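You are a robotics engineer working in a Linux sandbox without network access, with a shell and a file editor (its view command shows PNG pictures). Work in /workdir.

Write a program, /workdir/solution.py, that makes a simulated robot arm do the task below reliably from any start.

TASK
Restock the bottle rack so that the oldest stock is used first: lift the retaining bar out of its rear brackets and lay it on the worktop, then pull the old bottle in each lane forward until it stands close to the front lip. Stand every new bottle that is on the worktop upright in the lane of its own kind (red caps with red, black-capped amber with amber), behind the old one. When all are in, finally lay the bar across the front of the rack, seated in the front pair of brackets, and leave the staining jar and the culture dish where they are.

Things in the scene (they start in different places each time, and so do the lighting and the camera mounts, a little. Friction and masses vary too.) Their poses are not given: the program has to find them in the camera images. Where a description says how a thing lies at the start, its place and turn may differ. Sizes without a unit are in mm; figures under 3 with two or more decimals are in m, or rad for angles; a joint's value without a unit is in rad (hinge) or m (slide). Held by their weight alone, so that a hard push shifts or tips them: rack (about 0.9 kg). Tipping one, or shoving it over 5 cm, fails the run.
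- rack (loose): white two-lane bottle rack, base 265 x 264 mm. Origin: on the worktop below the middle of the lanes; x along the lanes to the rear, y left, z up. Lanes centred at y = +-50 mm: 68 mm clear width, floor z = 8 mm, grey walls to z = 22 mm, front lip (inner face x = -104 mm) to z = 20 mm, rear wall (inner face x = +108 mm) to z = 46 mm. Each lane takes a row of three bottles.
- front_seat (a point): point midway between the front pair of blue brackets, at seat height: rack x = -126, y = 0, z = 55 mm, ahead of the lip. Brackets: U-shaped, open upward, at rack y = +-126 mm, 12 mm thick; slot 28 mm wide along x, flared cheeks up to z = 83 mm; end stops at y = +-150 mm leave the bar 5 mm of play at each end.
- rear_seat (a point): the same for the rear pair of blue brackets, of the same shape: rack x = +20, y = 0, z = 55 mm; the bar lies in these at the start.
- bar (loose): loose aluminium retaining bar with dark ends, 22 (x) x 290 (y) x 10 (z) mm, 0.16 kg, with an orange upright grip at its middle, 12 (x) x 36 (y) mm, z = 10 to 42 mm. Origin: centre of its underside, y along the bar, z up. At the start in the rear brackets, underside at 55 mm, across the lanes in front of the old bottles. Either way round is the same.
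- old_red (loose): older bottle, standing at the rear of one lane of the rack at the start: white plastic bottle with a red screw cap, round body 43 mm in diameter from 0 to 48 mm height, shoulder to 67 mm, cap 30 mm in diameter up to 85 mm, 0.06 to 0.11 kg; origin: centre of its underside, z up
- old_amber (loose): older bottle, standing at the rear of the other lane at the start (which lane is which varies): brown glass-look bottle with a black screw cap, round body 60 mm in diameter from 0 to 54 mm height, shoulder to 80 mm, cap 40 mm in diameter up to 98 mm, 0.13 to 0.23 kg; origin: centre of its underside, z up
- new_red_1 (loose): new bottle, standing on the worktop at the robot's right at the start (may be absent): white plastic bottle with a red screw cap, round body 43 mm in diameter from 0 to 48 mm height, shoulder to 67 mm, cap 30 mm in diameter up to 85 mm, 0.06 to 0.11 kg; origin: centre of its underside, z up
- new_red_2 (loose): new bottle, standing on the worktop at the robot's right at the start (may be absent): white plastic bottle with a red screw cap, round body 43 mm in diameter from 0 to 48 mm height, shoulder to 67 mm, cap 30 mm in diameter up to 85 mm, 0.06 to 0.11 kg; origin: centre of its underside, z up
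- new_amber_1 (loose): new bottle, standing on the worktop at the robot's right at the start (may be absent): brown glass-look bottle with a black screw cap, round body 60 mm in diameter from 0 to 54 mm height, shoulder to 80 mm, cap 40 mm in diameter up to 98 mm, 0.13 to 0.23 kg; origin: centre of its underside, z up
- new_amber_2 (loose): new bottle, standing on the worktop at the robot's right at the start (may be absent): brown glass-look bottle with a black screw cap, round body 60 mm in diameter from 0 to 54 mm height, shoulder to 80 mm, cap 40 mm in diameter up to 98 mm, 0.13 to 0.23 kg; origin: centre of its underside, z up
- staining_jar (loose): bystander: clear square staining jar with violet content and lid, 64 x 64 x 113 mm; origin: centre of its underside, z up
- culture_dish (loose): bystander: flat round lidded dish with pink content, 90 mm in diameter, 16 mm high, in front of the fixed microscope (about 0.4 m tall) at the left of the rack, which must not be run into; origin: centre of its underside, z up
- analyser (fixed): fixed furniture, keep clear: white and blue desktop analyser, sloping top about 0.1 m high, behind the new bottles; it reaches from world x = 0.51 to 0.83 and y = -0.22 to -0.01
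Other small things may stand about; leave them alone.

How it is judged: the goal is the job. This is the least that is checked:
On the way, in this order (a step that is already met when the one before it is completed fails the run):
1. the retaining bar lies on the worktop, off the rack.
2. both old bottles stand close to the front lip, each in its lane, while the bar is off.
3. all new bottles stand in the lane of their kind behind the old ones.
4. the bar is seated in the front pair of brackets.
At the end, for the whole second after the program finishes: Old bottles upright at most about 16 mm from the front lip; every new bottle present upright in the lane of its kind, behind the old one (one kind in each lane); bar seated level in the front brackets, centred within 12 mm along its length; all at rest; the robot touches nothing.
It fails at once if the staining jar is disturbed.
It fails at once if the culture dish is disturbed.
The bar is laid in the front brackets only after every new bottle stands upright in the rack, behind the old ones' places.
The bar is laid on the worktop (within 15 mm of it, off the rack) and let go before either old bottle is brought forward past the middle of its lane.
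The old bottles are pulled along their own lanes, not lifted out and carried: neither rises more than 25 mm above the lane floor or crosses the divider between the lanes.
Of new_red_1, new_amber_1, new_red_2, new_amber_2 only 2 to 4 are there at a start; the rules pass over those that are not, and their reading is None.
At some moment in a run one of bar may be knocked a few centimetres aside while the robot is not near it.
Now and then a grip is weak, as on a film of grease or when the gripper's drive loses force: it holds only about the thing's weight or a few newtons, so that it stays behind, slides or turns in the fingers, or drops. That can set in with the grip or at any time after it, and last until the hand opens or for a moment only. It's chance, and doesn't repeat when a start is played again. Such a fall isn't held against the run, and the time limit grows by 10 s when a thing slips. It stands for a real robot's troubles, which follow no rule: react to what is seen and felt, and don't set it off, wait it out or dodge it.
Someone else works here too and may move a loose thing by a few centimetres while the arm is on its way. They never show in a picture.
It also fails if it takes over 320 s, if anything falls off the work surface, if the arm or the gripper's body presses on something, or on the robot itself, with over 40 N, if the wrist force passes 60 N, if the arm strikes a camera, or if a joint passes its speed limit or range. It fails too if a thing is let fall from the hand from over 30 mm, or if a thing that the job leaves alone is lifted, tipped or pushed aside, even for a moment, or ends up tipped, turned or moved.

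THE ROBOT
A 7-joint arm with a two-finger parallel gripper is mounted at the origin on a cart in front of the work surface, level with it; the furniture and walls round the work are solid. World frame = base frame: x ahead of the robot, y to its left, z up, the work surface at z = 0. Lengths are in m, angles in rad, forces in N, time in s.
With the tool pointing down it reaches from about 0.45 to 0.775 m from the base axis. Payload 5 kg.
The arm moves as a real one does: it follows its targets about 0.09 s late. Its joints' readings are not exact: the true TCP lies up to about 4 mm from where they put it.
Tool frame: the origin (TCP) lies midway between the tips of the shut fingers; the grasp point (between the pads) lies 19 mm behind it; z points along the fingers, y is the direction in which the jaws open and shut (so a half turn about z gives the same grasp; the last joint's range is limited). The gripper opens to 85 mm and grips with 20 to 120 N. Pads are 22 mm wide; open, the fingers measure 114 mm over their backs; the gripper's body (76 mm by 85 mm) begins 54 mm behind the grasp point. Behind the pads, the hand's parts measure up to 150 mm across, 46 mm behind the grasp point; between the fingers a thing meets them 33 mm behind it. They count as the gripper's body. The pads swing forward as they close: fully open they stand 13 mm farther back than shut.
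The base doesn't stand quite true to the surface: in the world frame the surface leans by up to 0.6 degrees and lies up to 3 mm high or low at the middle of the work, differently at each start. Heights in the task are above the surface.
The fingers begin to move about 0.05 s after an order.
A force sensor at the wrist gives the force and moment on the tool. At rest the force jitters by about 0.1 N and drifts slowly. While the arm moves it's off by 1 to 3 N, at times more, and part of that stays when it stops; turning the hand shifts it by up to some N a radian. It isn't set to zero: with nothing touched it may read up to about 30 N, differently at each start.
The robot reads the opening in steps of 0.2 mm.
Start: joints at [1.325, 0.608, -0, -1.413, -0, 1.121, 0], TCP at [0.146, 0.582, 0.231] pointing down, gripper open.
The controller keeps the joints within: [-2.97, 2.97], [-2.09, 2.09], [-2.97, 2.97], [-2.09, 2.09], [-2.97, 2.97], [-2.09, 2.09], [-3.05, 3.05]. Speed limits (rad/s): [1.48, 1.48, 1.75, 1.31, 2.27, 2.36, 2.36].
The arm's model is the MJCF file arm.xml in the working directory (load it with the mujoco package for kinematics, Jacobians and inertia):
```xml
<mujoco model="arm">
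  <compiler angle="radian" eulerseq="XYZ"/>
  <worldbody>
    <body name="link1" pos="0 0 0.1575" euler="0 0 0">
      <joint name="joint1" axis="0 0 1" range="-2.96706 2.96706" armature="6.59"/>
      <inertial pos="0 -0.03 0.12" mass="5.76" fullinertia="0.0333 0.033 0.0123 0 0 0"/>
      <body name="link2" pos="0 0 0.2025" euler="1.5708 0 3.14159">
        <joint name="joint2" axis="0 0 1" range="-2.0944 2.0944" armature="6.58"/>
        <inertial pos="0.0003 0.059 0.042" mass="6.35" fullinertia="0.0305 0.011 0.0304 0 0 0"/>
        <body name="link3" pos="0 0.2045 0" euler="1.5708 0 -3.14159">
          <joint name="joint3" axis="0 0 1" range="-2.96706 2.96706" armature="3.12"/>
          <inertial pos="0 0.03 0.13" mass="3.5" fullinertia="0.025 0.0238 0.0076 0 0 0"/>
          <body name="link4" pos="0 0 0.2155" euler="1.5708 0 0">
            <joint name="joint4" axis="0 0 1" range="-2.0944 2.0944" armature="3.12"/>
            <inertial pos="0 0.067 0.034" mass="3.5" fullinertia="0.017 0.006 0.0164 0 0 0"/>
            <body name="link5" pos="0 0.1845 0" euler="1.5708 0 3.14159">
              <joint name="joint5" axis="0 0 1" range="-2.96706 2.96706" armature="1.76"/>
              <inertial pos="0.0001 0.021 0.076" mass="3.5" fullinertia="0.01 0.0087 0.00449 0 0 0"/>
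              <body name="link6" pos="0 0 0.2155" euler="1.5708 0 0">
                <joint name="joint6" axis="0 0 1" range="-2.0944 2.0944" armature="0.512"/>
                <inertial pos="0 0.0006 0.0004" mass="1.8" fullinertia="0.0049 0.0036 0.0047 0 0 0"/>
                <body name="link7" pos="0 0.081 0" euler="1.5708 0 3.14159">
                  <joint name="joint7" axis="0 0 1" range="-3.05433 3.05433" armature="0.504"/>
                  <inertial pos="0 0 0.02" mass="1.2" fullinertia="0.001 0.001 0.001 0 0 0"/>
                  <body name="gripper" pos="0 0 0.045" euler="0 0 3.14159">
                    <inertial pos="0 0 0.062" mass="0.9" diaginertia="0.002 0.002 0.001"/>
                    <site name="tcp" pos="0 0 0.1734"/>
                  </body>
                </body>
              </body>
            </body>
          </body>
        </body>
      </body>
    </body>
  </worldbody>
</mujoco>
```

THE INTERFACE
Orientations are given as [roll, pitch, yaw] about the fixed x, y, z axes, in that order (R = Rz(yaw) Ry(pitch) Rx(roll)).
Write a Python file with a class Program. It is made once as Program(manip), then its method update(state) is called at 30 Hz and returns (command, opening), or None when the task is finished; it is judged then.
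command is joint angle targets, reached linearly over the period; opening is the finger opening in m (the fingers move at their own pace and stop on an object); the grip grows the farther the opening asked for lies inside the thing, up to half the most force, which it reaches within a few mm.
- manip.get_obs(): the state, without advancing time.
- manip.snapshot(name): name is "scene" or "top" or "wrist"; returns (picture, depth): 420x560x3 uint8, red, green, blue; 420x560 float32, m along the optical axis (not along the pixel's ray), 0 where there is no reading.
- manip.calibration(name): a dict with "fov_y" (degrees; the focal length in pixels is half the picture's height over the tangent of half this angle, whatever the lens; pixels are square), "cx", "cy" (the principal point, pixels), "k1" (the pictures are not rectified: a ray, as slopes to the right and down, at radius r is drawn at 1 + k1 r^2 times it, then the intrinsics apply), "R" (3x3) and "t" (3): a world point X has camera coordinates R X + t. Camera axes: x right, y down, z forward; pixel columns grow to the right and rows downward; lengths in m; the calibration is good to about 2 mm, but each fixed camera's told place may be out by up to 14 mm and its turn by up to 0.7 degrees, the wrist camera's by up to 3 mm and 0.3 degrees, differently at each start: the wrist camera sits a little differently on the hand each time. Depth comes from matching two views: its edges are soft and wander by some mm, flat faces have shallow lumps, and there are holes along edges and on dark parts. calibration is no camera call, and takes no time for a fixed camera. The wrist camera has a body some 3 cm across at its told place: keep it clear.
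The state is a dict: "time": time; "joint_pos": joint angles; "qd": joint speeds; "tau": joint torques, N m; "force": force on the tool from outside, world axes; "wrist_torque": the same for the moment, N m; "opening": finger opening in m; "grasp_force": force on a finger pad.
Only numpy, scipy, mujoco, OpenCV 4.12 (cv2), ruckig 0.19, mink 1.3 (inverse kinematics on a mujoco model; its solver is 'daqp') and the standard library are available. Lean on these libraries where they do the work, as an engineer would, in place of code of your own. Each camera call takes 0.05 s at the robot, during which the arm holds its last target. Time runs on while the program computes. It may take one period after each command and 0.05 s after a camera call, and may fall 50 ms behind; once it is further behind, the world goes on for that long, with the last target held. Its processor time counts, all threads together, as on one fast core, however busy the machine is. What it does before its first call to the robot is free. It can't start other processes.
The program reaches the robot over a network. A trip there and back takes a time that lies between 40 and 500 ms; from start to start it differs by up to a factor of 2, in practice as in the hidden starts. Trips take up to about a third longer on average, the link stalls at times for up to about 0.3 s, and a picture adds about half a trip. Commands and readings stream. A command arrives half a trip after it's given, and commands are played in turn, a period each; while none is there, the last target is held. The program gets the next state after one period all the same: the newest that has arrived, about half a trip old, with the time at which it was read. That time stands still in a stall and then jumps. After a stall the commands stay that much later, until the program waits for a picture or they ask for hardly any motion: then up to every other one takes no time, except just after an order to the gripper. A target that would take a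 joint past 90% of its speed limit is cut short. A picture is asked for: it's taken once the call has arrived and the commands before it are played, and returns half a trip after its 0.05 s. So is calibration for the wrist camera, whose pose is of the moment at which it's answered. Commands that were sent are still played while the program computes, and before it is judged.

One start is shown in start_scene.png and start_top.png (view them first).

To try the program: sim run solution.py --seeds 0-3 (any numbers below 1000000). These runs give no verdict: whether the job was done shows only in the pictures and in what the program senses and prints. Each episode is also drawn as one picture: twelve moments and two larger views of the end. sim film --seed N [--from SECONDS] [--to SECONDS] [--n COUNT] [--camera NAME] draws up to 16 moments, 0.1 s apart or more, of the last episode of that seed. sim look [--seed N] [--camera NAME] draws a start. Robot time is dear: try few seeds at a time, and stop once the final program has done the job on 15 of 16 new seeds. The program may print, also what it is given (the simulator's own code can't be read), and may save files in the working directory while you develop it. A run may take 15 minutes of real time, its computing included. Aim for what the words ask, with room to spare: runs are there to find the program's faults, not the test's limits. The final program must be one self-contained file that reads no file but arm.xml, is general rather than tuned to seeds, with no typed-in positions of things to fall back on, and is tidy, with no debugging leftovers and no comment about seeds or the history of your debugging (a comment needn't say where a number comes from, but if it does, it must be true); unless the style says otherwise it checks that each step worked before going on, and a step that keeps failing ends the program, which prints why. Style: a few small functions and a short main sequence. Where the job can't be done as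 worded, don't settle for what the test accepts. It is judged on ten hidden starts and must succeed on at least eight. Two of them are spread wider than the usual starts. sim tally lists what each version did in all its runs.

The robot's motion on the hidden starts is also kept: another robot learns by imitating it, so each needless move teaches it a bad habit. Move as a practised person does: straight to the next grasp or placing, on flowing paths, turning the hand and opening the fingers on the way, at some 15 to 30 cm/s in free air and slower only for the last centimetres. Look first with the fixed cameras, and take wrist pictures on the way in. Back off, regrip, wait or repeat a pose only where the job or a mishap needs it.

View /workdir/start_scene.png

View /workdir/start_top.png

```bash
cd /workdir; ls -la; sim --help; sim run --help; sim look --help; sim film --help; nproc; python -V
```

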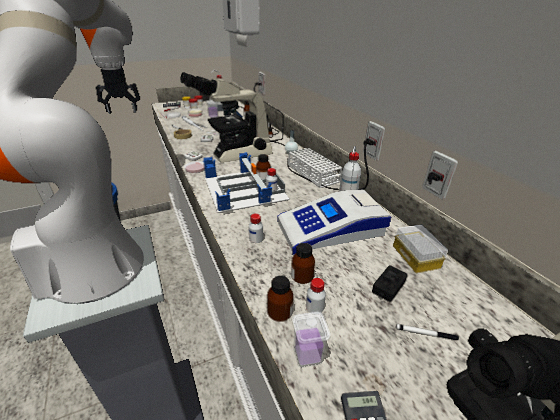

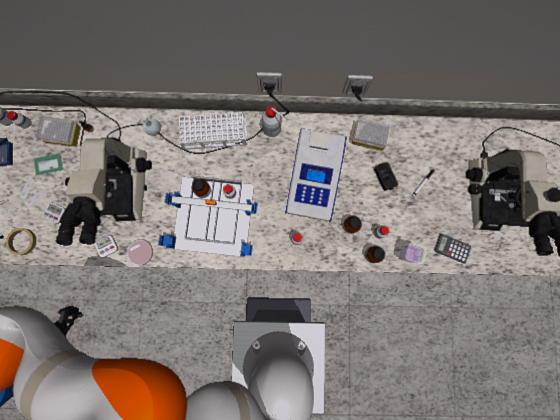

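```text
total 832
drwxr-xr-x  3 agent agent   4096 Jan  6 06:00 .
drwxr-xr-x 23 root  root    4096 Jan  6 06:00 ..
-rw-r--r--  1 agent agent   2247 Jan  1  1970 arm.xml
drwxr-xr-x  2 agent agent   4096 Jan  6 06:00 pics
-rw-r--r--  1 agent agent 451820 Jan  1  1970 start_scene.png
-rw-r--r--  1 agent agent 379200 Jan  1  1970 start_top.png
usage: sim [-h] {run,look,film,tally} ...

positional arguments:
  {run,look,film,tally}

options:
  -h, --help            show this help message and exit
usage: sim run [-h] [--seeds SEEDS] [--film] program

positional arguments:
  program

options:
  -h, --help     show this help message and exit
  --seeds SEEDS
  --film
usage: sim look [-h] [--seed SEED] [--camera CAMERA]

options:
  -h, --help       show this help message and exit
  --seed SEED
  --camera CAMERA
usage: sim film [-h] [--seed SEED] [--from START] [--to STOP] [--n N]
                [--camera CAMERA]

options:
  -h, --help       show this help message and exit
  --seed SEED
  --from START
  --to STOP
  --n N
  --camera CAMERA
4
Python 3.13.15
```

```bash
cd /workdir; mkdir -p dev data; cat > dev/cap.py <<'E'
import numpy as np, pickle, time, os, glob
class Program:
    def __init__(s, m):
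        s.m=m
        d={}
        d['obs']=m.get_obs()
        for c in ('top','scene','wrist'):
            t=m.get_obs()['time']
            d[c]=m.snapshot(c)+(m.calibration(c),)
            print(c,t,m.get_obs()['time'],d[c][2])
        print(d['obs'])
        n=len(glob.glob('/workdir/data/cap_*.pkl'))
        print(os.getcwd(),n)
        pickle.dump(d,open('/workdir/data/cap_%d.pkl'%n,'wb'))
    def update(s,st):
        return None
E
time sim run dev/cap.py --seeds 0; ls pics data; sim tally
```

```bash
cd /workdir; sim look --seed 1 --camera top;  sim look --seed 1 --camera wrist; sim look --seed 1; ls pics; python -c "import matplotlib; print(matplotlib.__version__)"; pip list 2>/dev/null
```

```text
seed 0: ran (2.49 s)
  peaks (forces smoothed over 0.04 s; joint_speed as a share of its limit): {'wrist_N': 0.04, 'joint_speed': 0.0}
  printed:
    top 0.0 0.225 {'fov_y': 56.95236051634639, 'cx': 285.42961189102255, 'cy': 208.7070960560241, 'k1': -0.01423807623087328, 'R': array([[-0.00305845, -0.99998691, -0.00410116],
           [-0.98969211,  0.00361411, -0.14316585],
           [ 0.1431788 ,  0.00362102, -0.98969021]]), 't': array([0.02039533, 0.53904054, 1.30670899])}
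    scene 0.225 0.5833 {'fov_y': 67.41147402316226, 'cx': 276.761997336102, 'cy': 207.61070009608773, 'k1': -0.024911709635991163, 'R': array([[ 0.90786663, -0.41774824, -0.03556112],
           [-0.24219268, -0.45332054, -0.85781303],
           [ 0.3422293 ,  0.78739247, -0.51273016]]), 't': array([-0.46154047,  0.17982726,  0.85852747])}
    wrist 0.5833 1.0833 {'fov_y': 71.33887178388875, 'cx': 277.14925000630194, 'cy': 205.3674277097259, 'k1': 0.009105339592042292, 'R': array([[ 9.69736499e-01, -2.44153421e-01,  4.78666182e-04],
           [-2.33603175e-01, -9.27259024e-01,  2.92609396e-01],
           [-7.09977374e-02, -2.83865829e-01, -9.56231934e-01]]), 't': array([-0.01229926,  0.53597759,  0.55542384])}
    {'time': 0.0, 'joint_pos': array([ 1.32499870e+00,  6.07799553e-01,  2.38890963e-06, -1.41319902e+00,
           -7.36885297e-10,  1.12059540e+00,  2.29715533e-06]), 'qd': array([-7.14028389e-04, -2.77866787e-04, -5.67894457e-04, -5.06504866e-04,
            1.62780727e-04,  4.91163518e-05, -1.09570851e-05]), 'tau': array([-1.06015697e-01, -5.84272341e+01, -6.19138085e-01,  2.38496286e+01,
           -6.53206254e-01,  7.43517077e-04,  7.27894961e-03]), 'force': array([  9.02434816,  17.54822139, -29.40624644]), 'wrist_torque': array([ 0.44905922, -0.54995268, -0.19178255]), 'grasp_force': 0.0, 'opening': 0.08544}
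    /workdir 0
1 run
data:
cap_0.pkl

pics:
version 1, dev/cap.py: 1 runs, on seeds 0; peak wrist force 0 N, highest fall 0 mm, largest shift of a thing to be left alone 0 mm
The program as it stands hasn't run.

real	0m11.870s
user	0m0.044s
sys	0m0.009s
```

```text
picture: /workdir/pics/look_1.png
picture: /workdir/pics/look_2.png
picture: /workdir/pics/look_3.png
look_1.png
look_2.png
look_3.png
Traceback (most recent call last):
  File "<string>", line 1, in <module>
    import matplotlib; print(matplotlib.__version__)
    ^^^^^^^^^^^^^^^^^
ModuleNotFoundError: No module named 'matplotlib'
```

```bash
cd /workdir; sim run dev/cap.py --seeds 1-7 | grep -v '^  '; cat > dev/v.py <<'E'
import pickle,cv2,numpy as np
ims=[]
for i in range(8):
    d=pickle.load(open(f'data/cap_{i}.pkl','rb'))
    ims.append(cv2.resize(d['top'][0][90:290,100:460],None,fx=2.5,fy=2.5,interpolation=cv2.INTER_CUBIC))
cv2.imwrite('pics/a.png',np.vstack([np.hstack(ims[i:i+2]) for i in range(0,8,2)])[...,::-1])
E
python dev/v.py; ls -la data pics
```

View /workdir/pics/a.png

View /workdir/pics/look_2.png

```text
seed 1: ran (2.59 s)
seed 2: ran (2.13 s)
seed 3: ran (2.15 s)
seed 4: ran (2.26 s)
seed 5: ran (2.73 s)
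seed 6: ran (2.56 s)
seed 7: ran (2.52 s)
7 run
data:
total 38632
drwxr-xr-x 2 agent agent    4096 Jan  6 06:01 .
drwxr-xr-x 5 agent agent    4096 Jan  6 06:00 ..
-rw-r--r-- 1 agent agent 4940831 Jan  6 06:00 cap_0.pkl
-rw-r--r-- 1 agent agent 4940831 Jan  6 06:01 cap_1.pkl
-rw-r--r-- 1 agent agent 4940831 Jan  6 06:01 cap_2.pkl
-rw-r--r-- 1 agent agent 4940831 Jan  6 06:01 cap_3.pkl
-rw-r--r-- 1 agent agent 4940831 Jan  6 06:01 cap_4.pkl
-rw-r--r-- 1 agent agent 4940831 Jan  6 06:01 cap_5.pkl
-rw-r--r-- 1 agent agent 4940831 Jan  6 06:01 cap_6.pkl
-rw-r--r-- 1 agent agent 4940831 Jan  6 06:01 cap_7.pkl

pics:
total 6428
drwxr-xr-x 2 agent agent    4096 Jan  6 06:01 .
drwxr-xr-x 5 agent agent    4096 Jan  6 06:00 ..
-rw-r--r-- 1 agent agent 5329046 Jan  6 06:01 a.png
-rw-r--r-- 1 agent agent  374812 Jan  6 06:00 look_1.png
-rw-r--r-- 1 agent agent  415949 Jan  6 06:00 look_2.png
-rw-r--r-- 1 agent agent  442500 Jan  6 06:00 look_3.png
```

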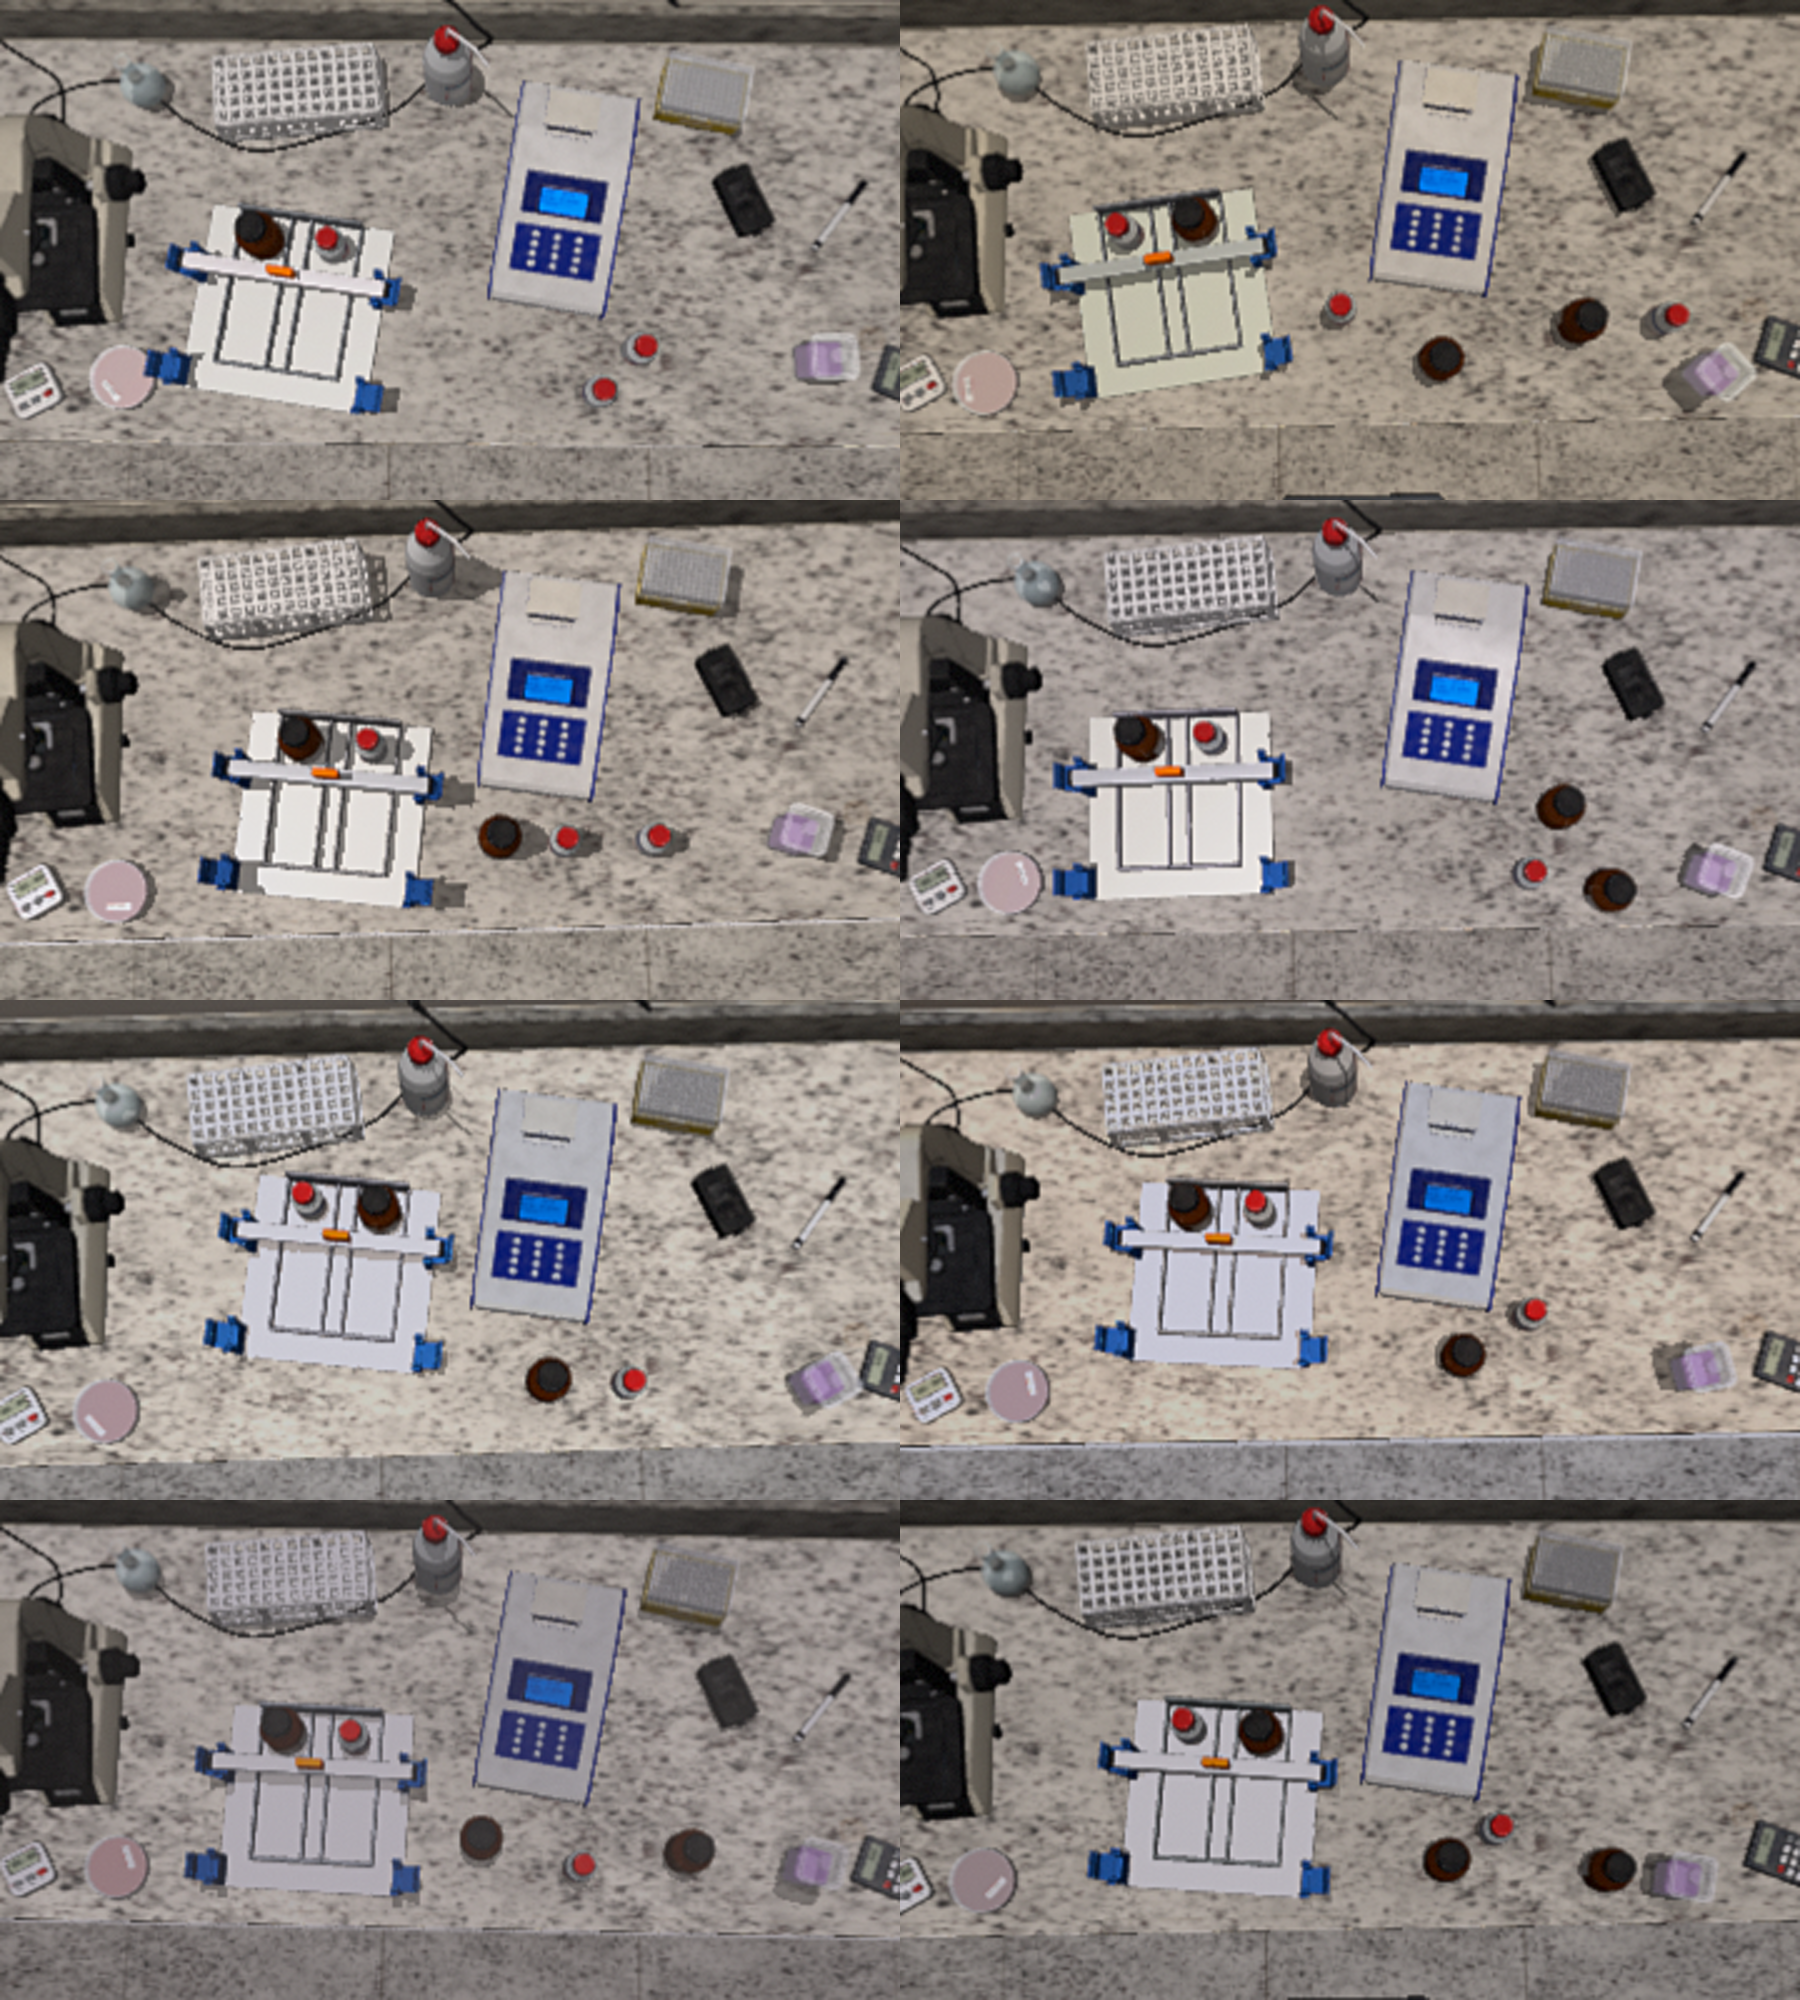

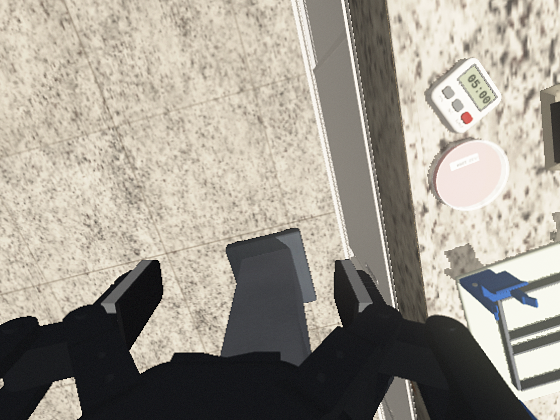

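```bash
cd /workdir; cat > dev/g.py <<'E'
import pickle,cv2,numpy as np,mujoco
np.set_printoptions(precision=4,suppress=True,linewidth=150)
def rays(c):
    f=210/np.tan(np.radians(c['fov_y'])/2)
    u,v=np.meshgrid(np.arange(560),np.arange(420))
    x=(u-c['cx'])/f;y=(v-c['cy'])/f
    a,b=x.copy(),y.copy()
    for _ in range(4):
        s=1+c['k1']*(a*a+b*b);a=x/s;b=y/s
    return np.stack([a,b,np.ones_like(a)],-1)
def cloud(im,d,c):
    return (rays(c)*d[...,None]-c['t'])@c['R']
def proj(P,c):
    f=210/np.tan(np.radians(c['fov_y'])/2)
    Q=P@c['R'].T+c['t'];s=Q[...,:2]/Q[...,2:]
    return s*(1+c['k1']*(s*s).sum(-1,keepdims=True))*f+[c['cx'],c['cy']]
if __name__=='__main__':
    m=mujoco.MjModel.from_xml_path('arm.xml');D=mujoco.MjData(m)
    out=[]
    for i in range(8):
        d=pickle.load(open(f'data/cap_{i}.pkl','rb'))
        D.qpos[:]=d['obs']['joint_pos'];mujoco.mj_kinematics(m,D)
        R=D.site_xmat[0].reshape(3,3);p=D.site_xpos[0]
        c=d['wrist'][2]
        print(i,'wrist in tool',R.T@(-c['R'].T@c['t']-p),(R.T@c['R'].T).ravel(),c['fov_y'])
        print('   top',-d['top'][2]['R'].T@d['top'][2]['t'],'scene',-d['scene'][2]['R'].T@d['scene'][2]['t'])
        if i<3:
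            row=[]
            for cam in('top','scene'):
                P=cloud(*d[cam]);z=P[...,2]
                h=cv2.applyColorMap(np.clip((z+.03)/.16*255,0,255).astype('u1'),cv2.COLORMAP_TURBO);h[d[cam][1]==0]=0
                h=h[90:290,100:460] if cam=='top' else h[130:330,100:460]
                row.append(cv2.resize(h,None,fx=2.5,fy=2.5,interpolation=cv2.INTER_NEAREST))
            out.append(np.hstack(row))
    print(R,p)
    cv2.imwrite('pics/a.png',np.vstack(out))
    d=pickle.load(open(f'data/cap_2.pkl','rb'));im,dp,c=d['top']
    X,Y=np.meshgrid(np.arange(.95,.25,-.001),np.arange(.8,-.6,-.001),indexing='ij')
    uv=proj(np.stack([X,Y,0*X],-1),c).astype('f4')
    o=cv2.remap(im,uv[...,0],uv[...,1],cv2.INTER_CUBIC)[...,::-1].copy()
    for x in np.arange(.3,.95,.1): r=int(round((.95-x)*1000));o[r]=(0,255,0);cv2.putText(o,'%.1f'%x,(0,r),0,.6,(0,255,255),2)
    for y in np.arange(-.5,.8,.1): r=int(round((.8-y)*1000));o[:,r]=(0,255,0);cv2.putText(o,'%.1f'%y,(r,20),0,.6,(0,255,255),2)
    cv2.imwrite('pics/b.png',o)
E
python dev/g.py
```

View /workdir/pics/a.png

View /workdir/pics/b.png

```text
0 wrist in tool [ 0.075   0.0127 -0.143 ] [-0.0009 -0.9562 -0.2926  1.     -0.001   0.0002 -0.0005 -0.2926  0.9562] 71.33887178388875
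   top [0.3465 0.0137 1.3705] scene [ 0.1688 -0.7873  0.578 ]
1 wrist in tool [ 0.075   0.0127 -0.143 ] [-0.0009 -0.9562 -0.2926  1.     -0.001   0.0002 -0.0005 -0.2926  0.9562] 71.33887178388875
   top [0.3473 0.0144 1.3582] scene [ 0.1931 -0.763   0.5777]
2 wrist in tool [ 0.075   0.0127 -0.143 ] [-0.0009 -0.9562 -0.2926  1.     -0.001   0.0002 -0.0005 -0.2926  0.9562] 71.33887178388875
   top [ 0.3269 -0.0074  1.3937] scene [ 0.1604 -0.7819  0.5737]
3 wrist in tool [ 0.075   0.0127 -0.143 ] [-0.0009 -0.9562 -0.2926  1.     -0.001   0.0002 -0.0005 -0.2926  0.9562] 71.33887178388875
   top [ 0.3299 -0.0016  1.3837] scene [ 0.1678 -0.7661  0.5771]
4 wrist in tool [ 0.075   0.0127 -0.143 ] [-0.0009 -0.9562 -0.2926  1.     -0.001   0.0002 -0.0005 -0.2926  0.9562] 71.33887178388875
   top [0.3479 0.0131 1.354 ] scene [ 0.1828 -0.755   0.6098]
5 wrist in tool [ 0.075   0.0127 -0.143 ] [-0.0009 -0.9562 -0.2926  1.     -0.001   0.0002 -0.0005 -0.2926  0.9562] 71.33887178388875
   top [ 0.3171 -0.0024  1.3815] scene [ 0.1795 -0.7563  0.5703]
6 wrist in tool [ 0.075   0.0127 -0.143 ] [-0.0009 -0.9562 -0.2926  1.     -0.001   0.0002 -0.0005 -0.2926  0.9562] 71.33887178388875
   top [ 0.331  -0.0097  1.3927] scene [ 0.1926 -0.7505  0.6074]
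7 wrist in tool [ 0.075   0.0127 -0.143 ] [-0.0009 -0.9562 -0.2926  1.     -0.001   0.0002 -0.0005 -0.2926  0.9562] 71.33887178388875
   top [0.3291 0.0074 1.3563] scene [ 0.1499 -0.7754  0.565 ]
[[ 0.2433  0.9699 -0.    ]
 [ 0.9699 -0.2433 -0.    ]
 [-0.     -0.     -1.    ]] [0.146  0.582  0.2313]
```

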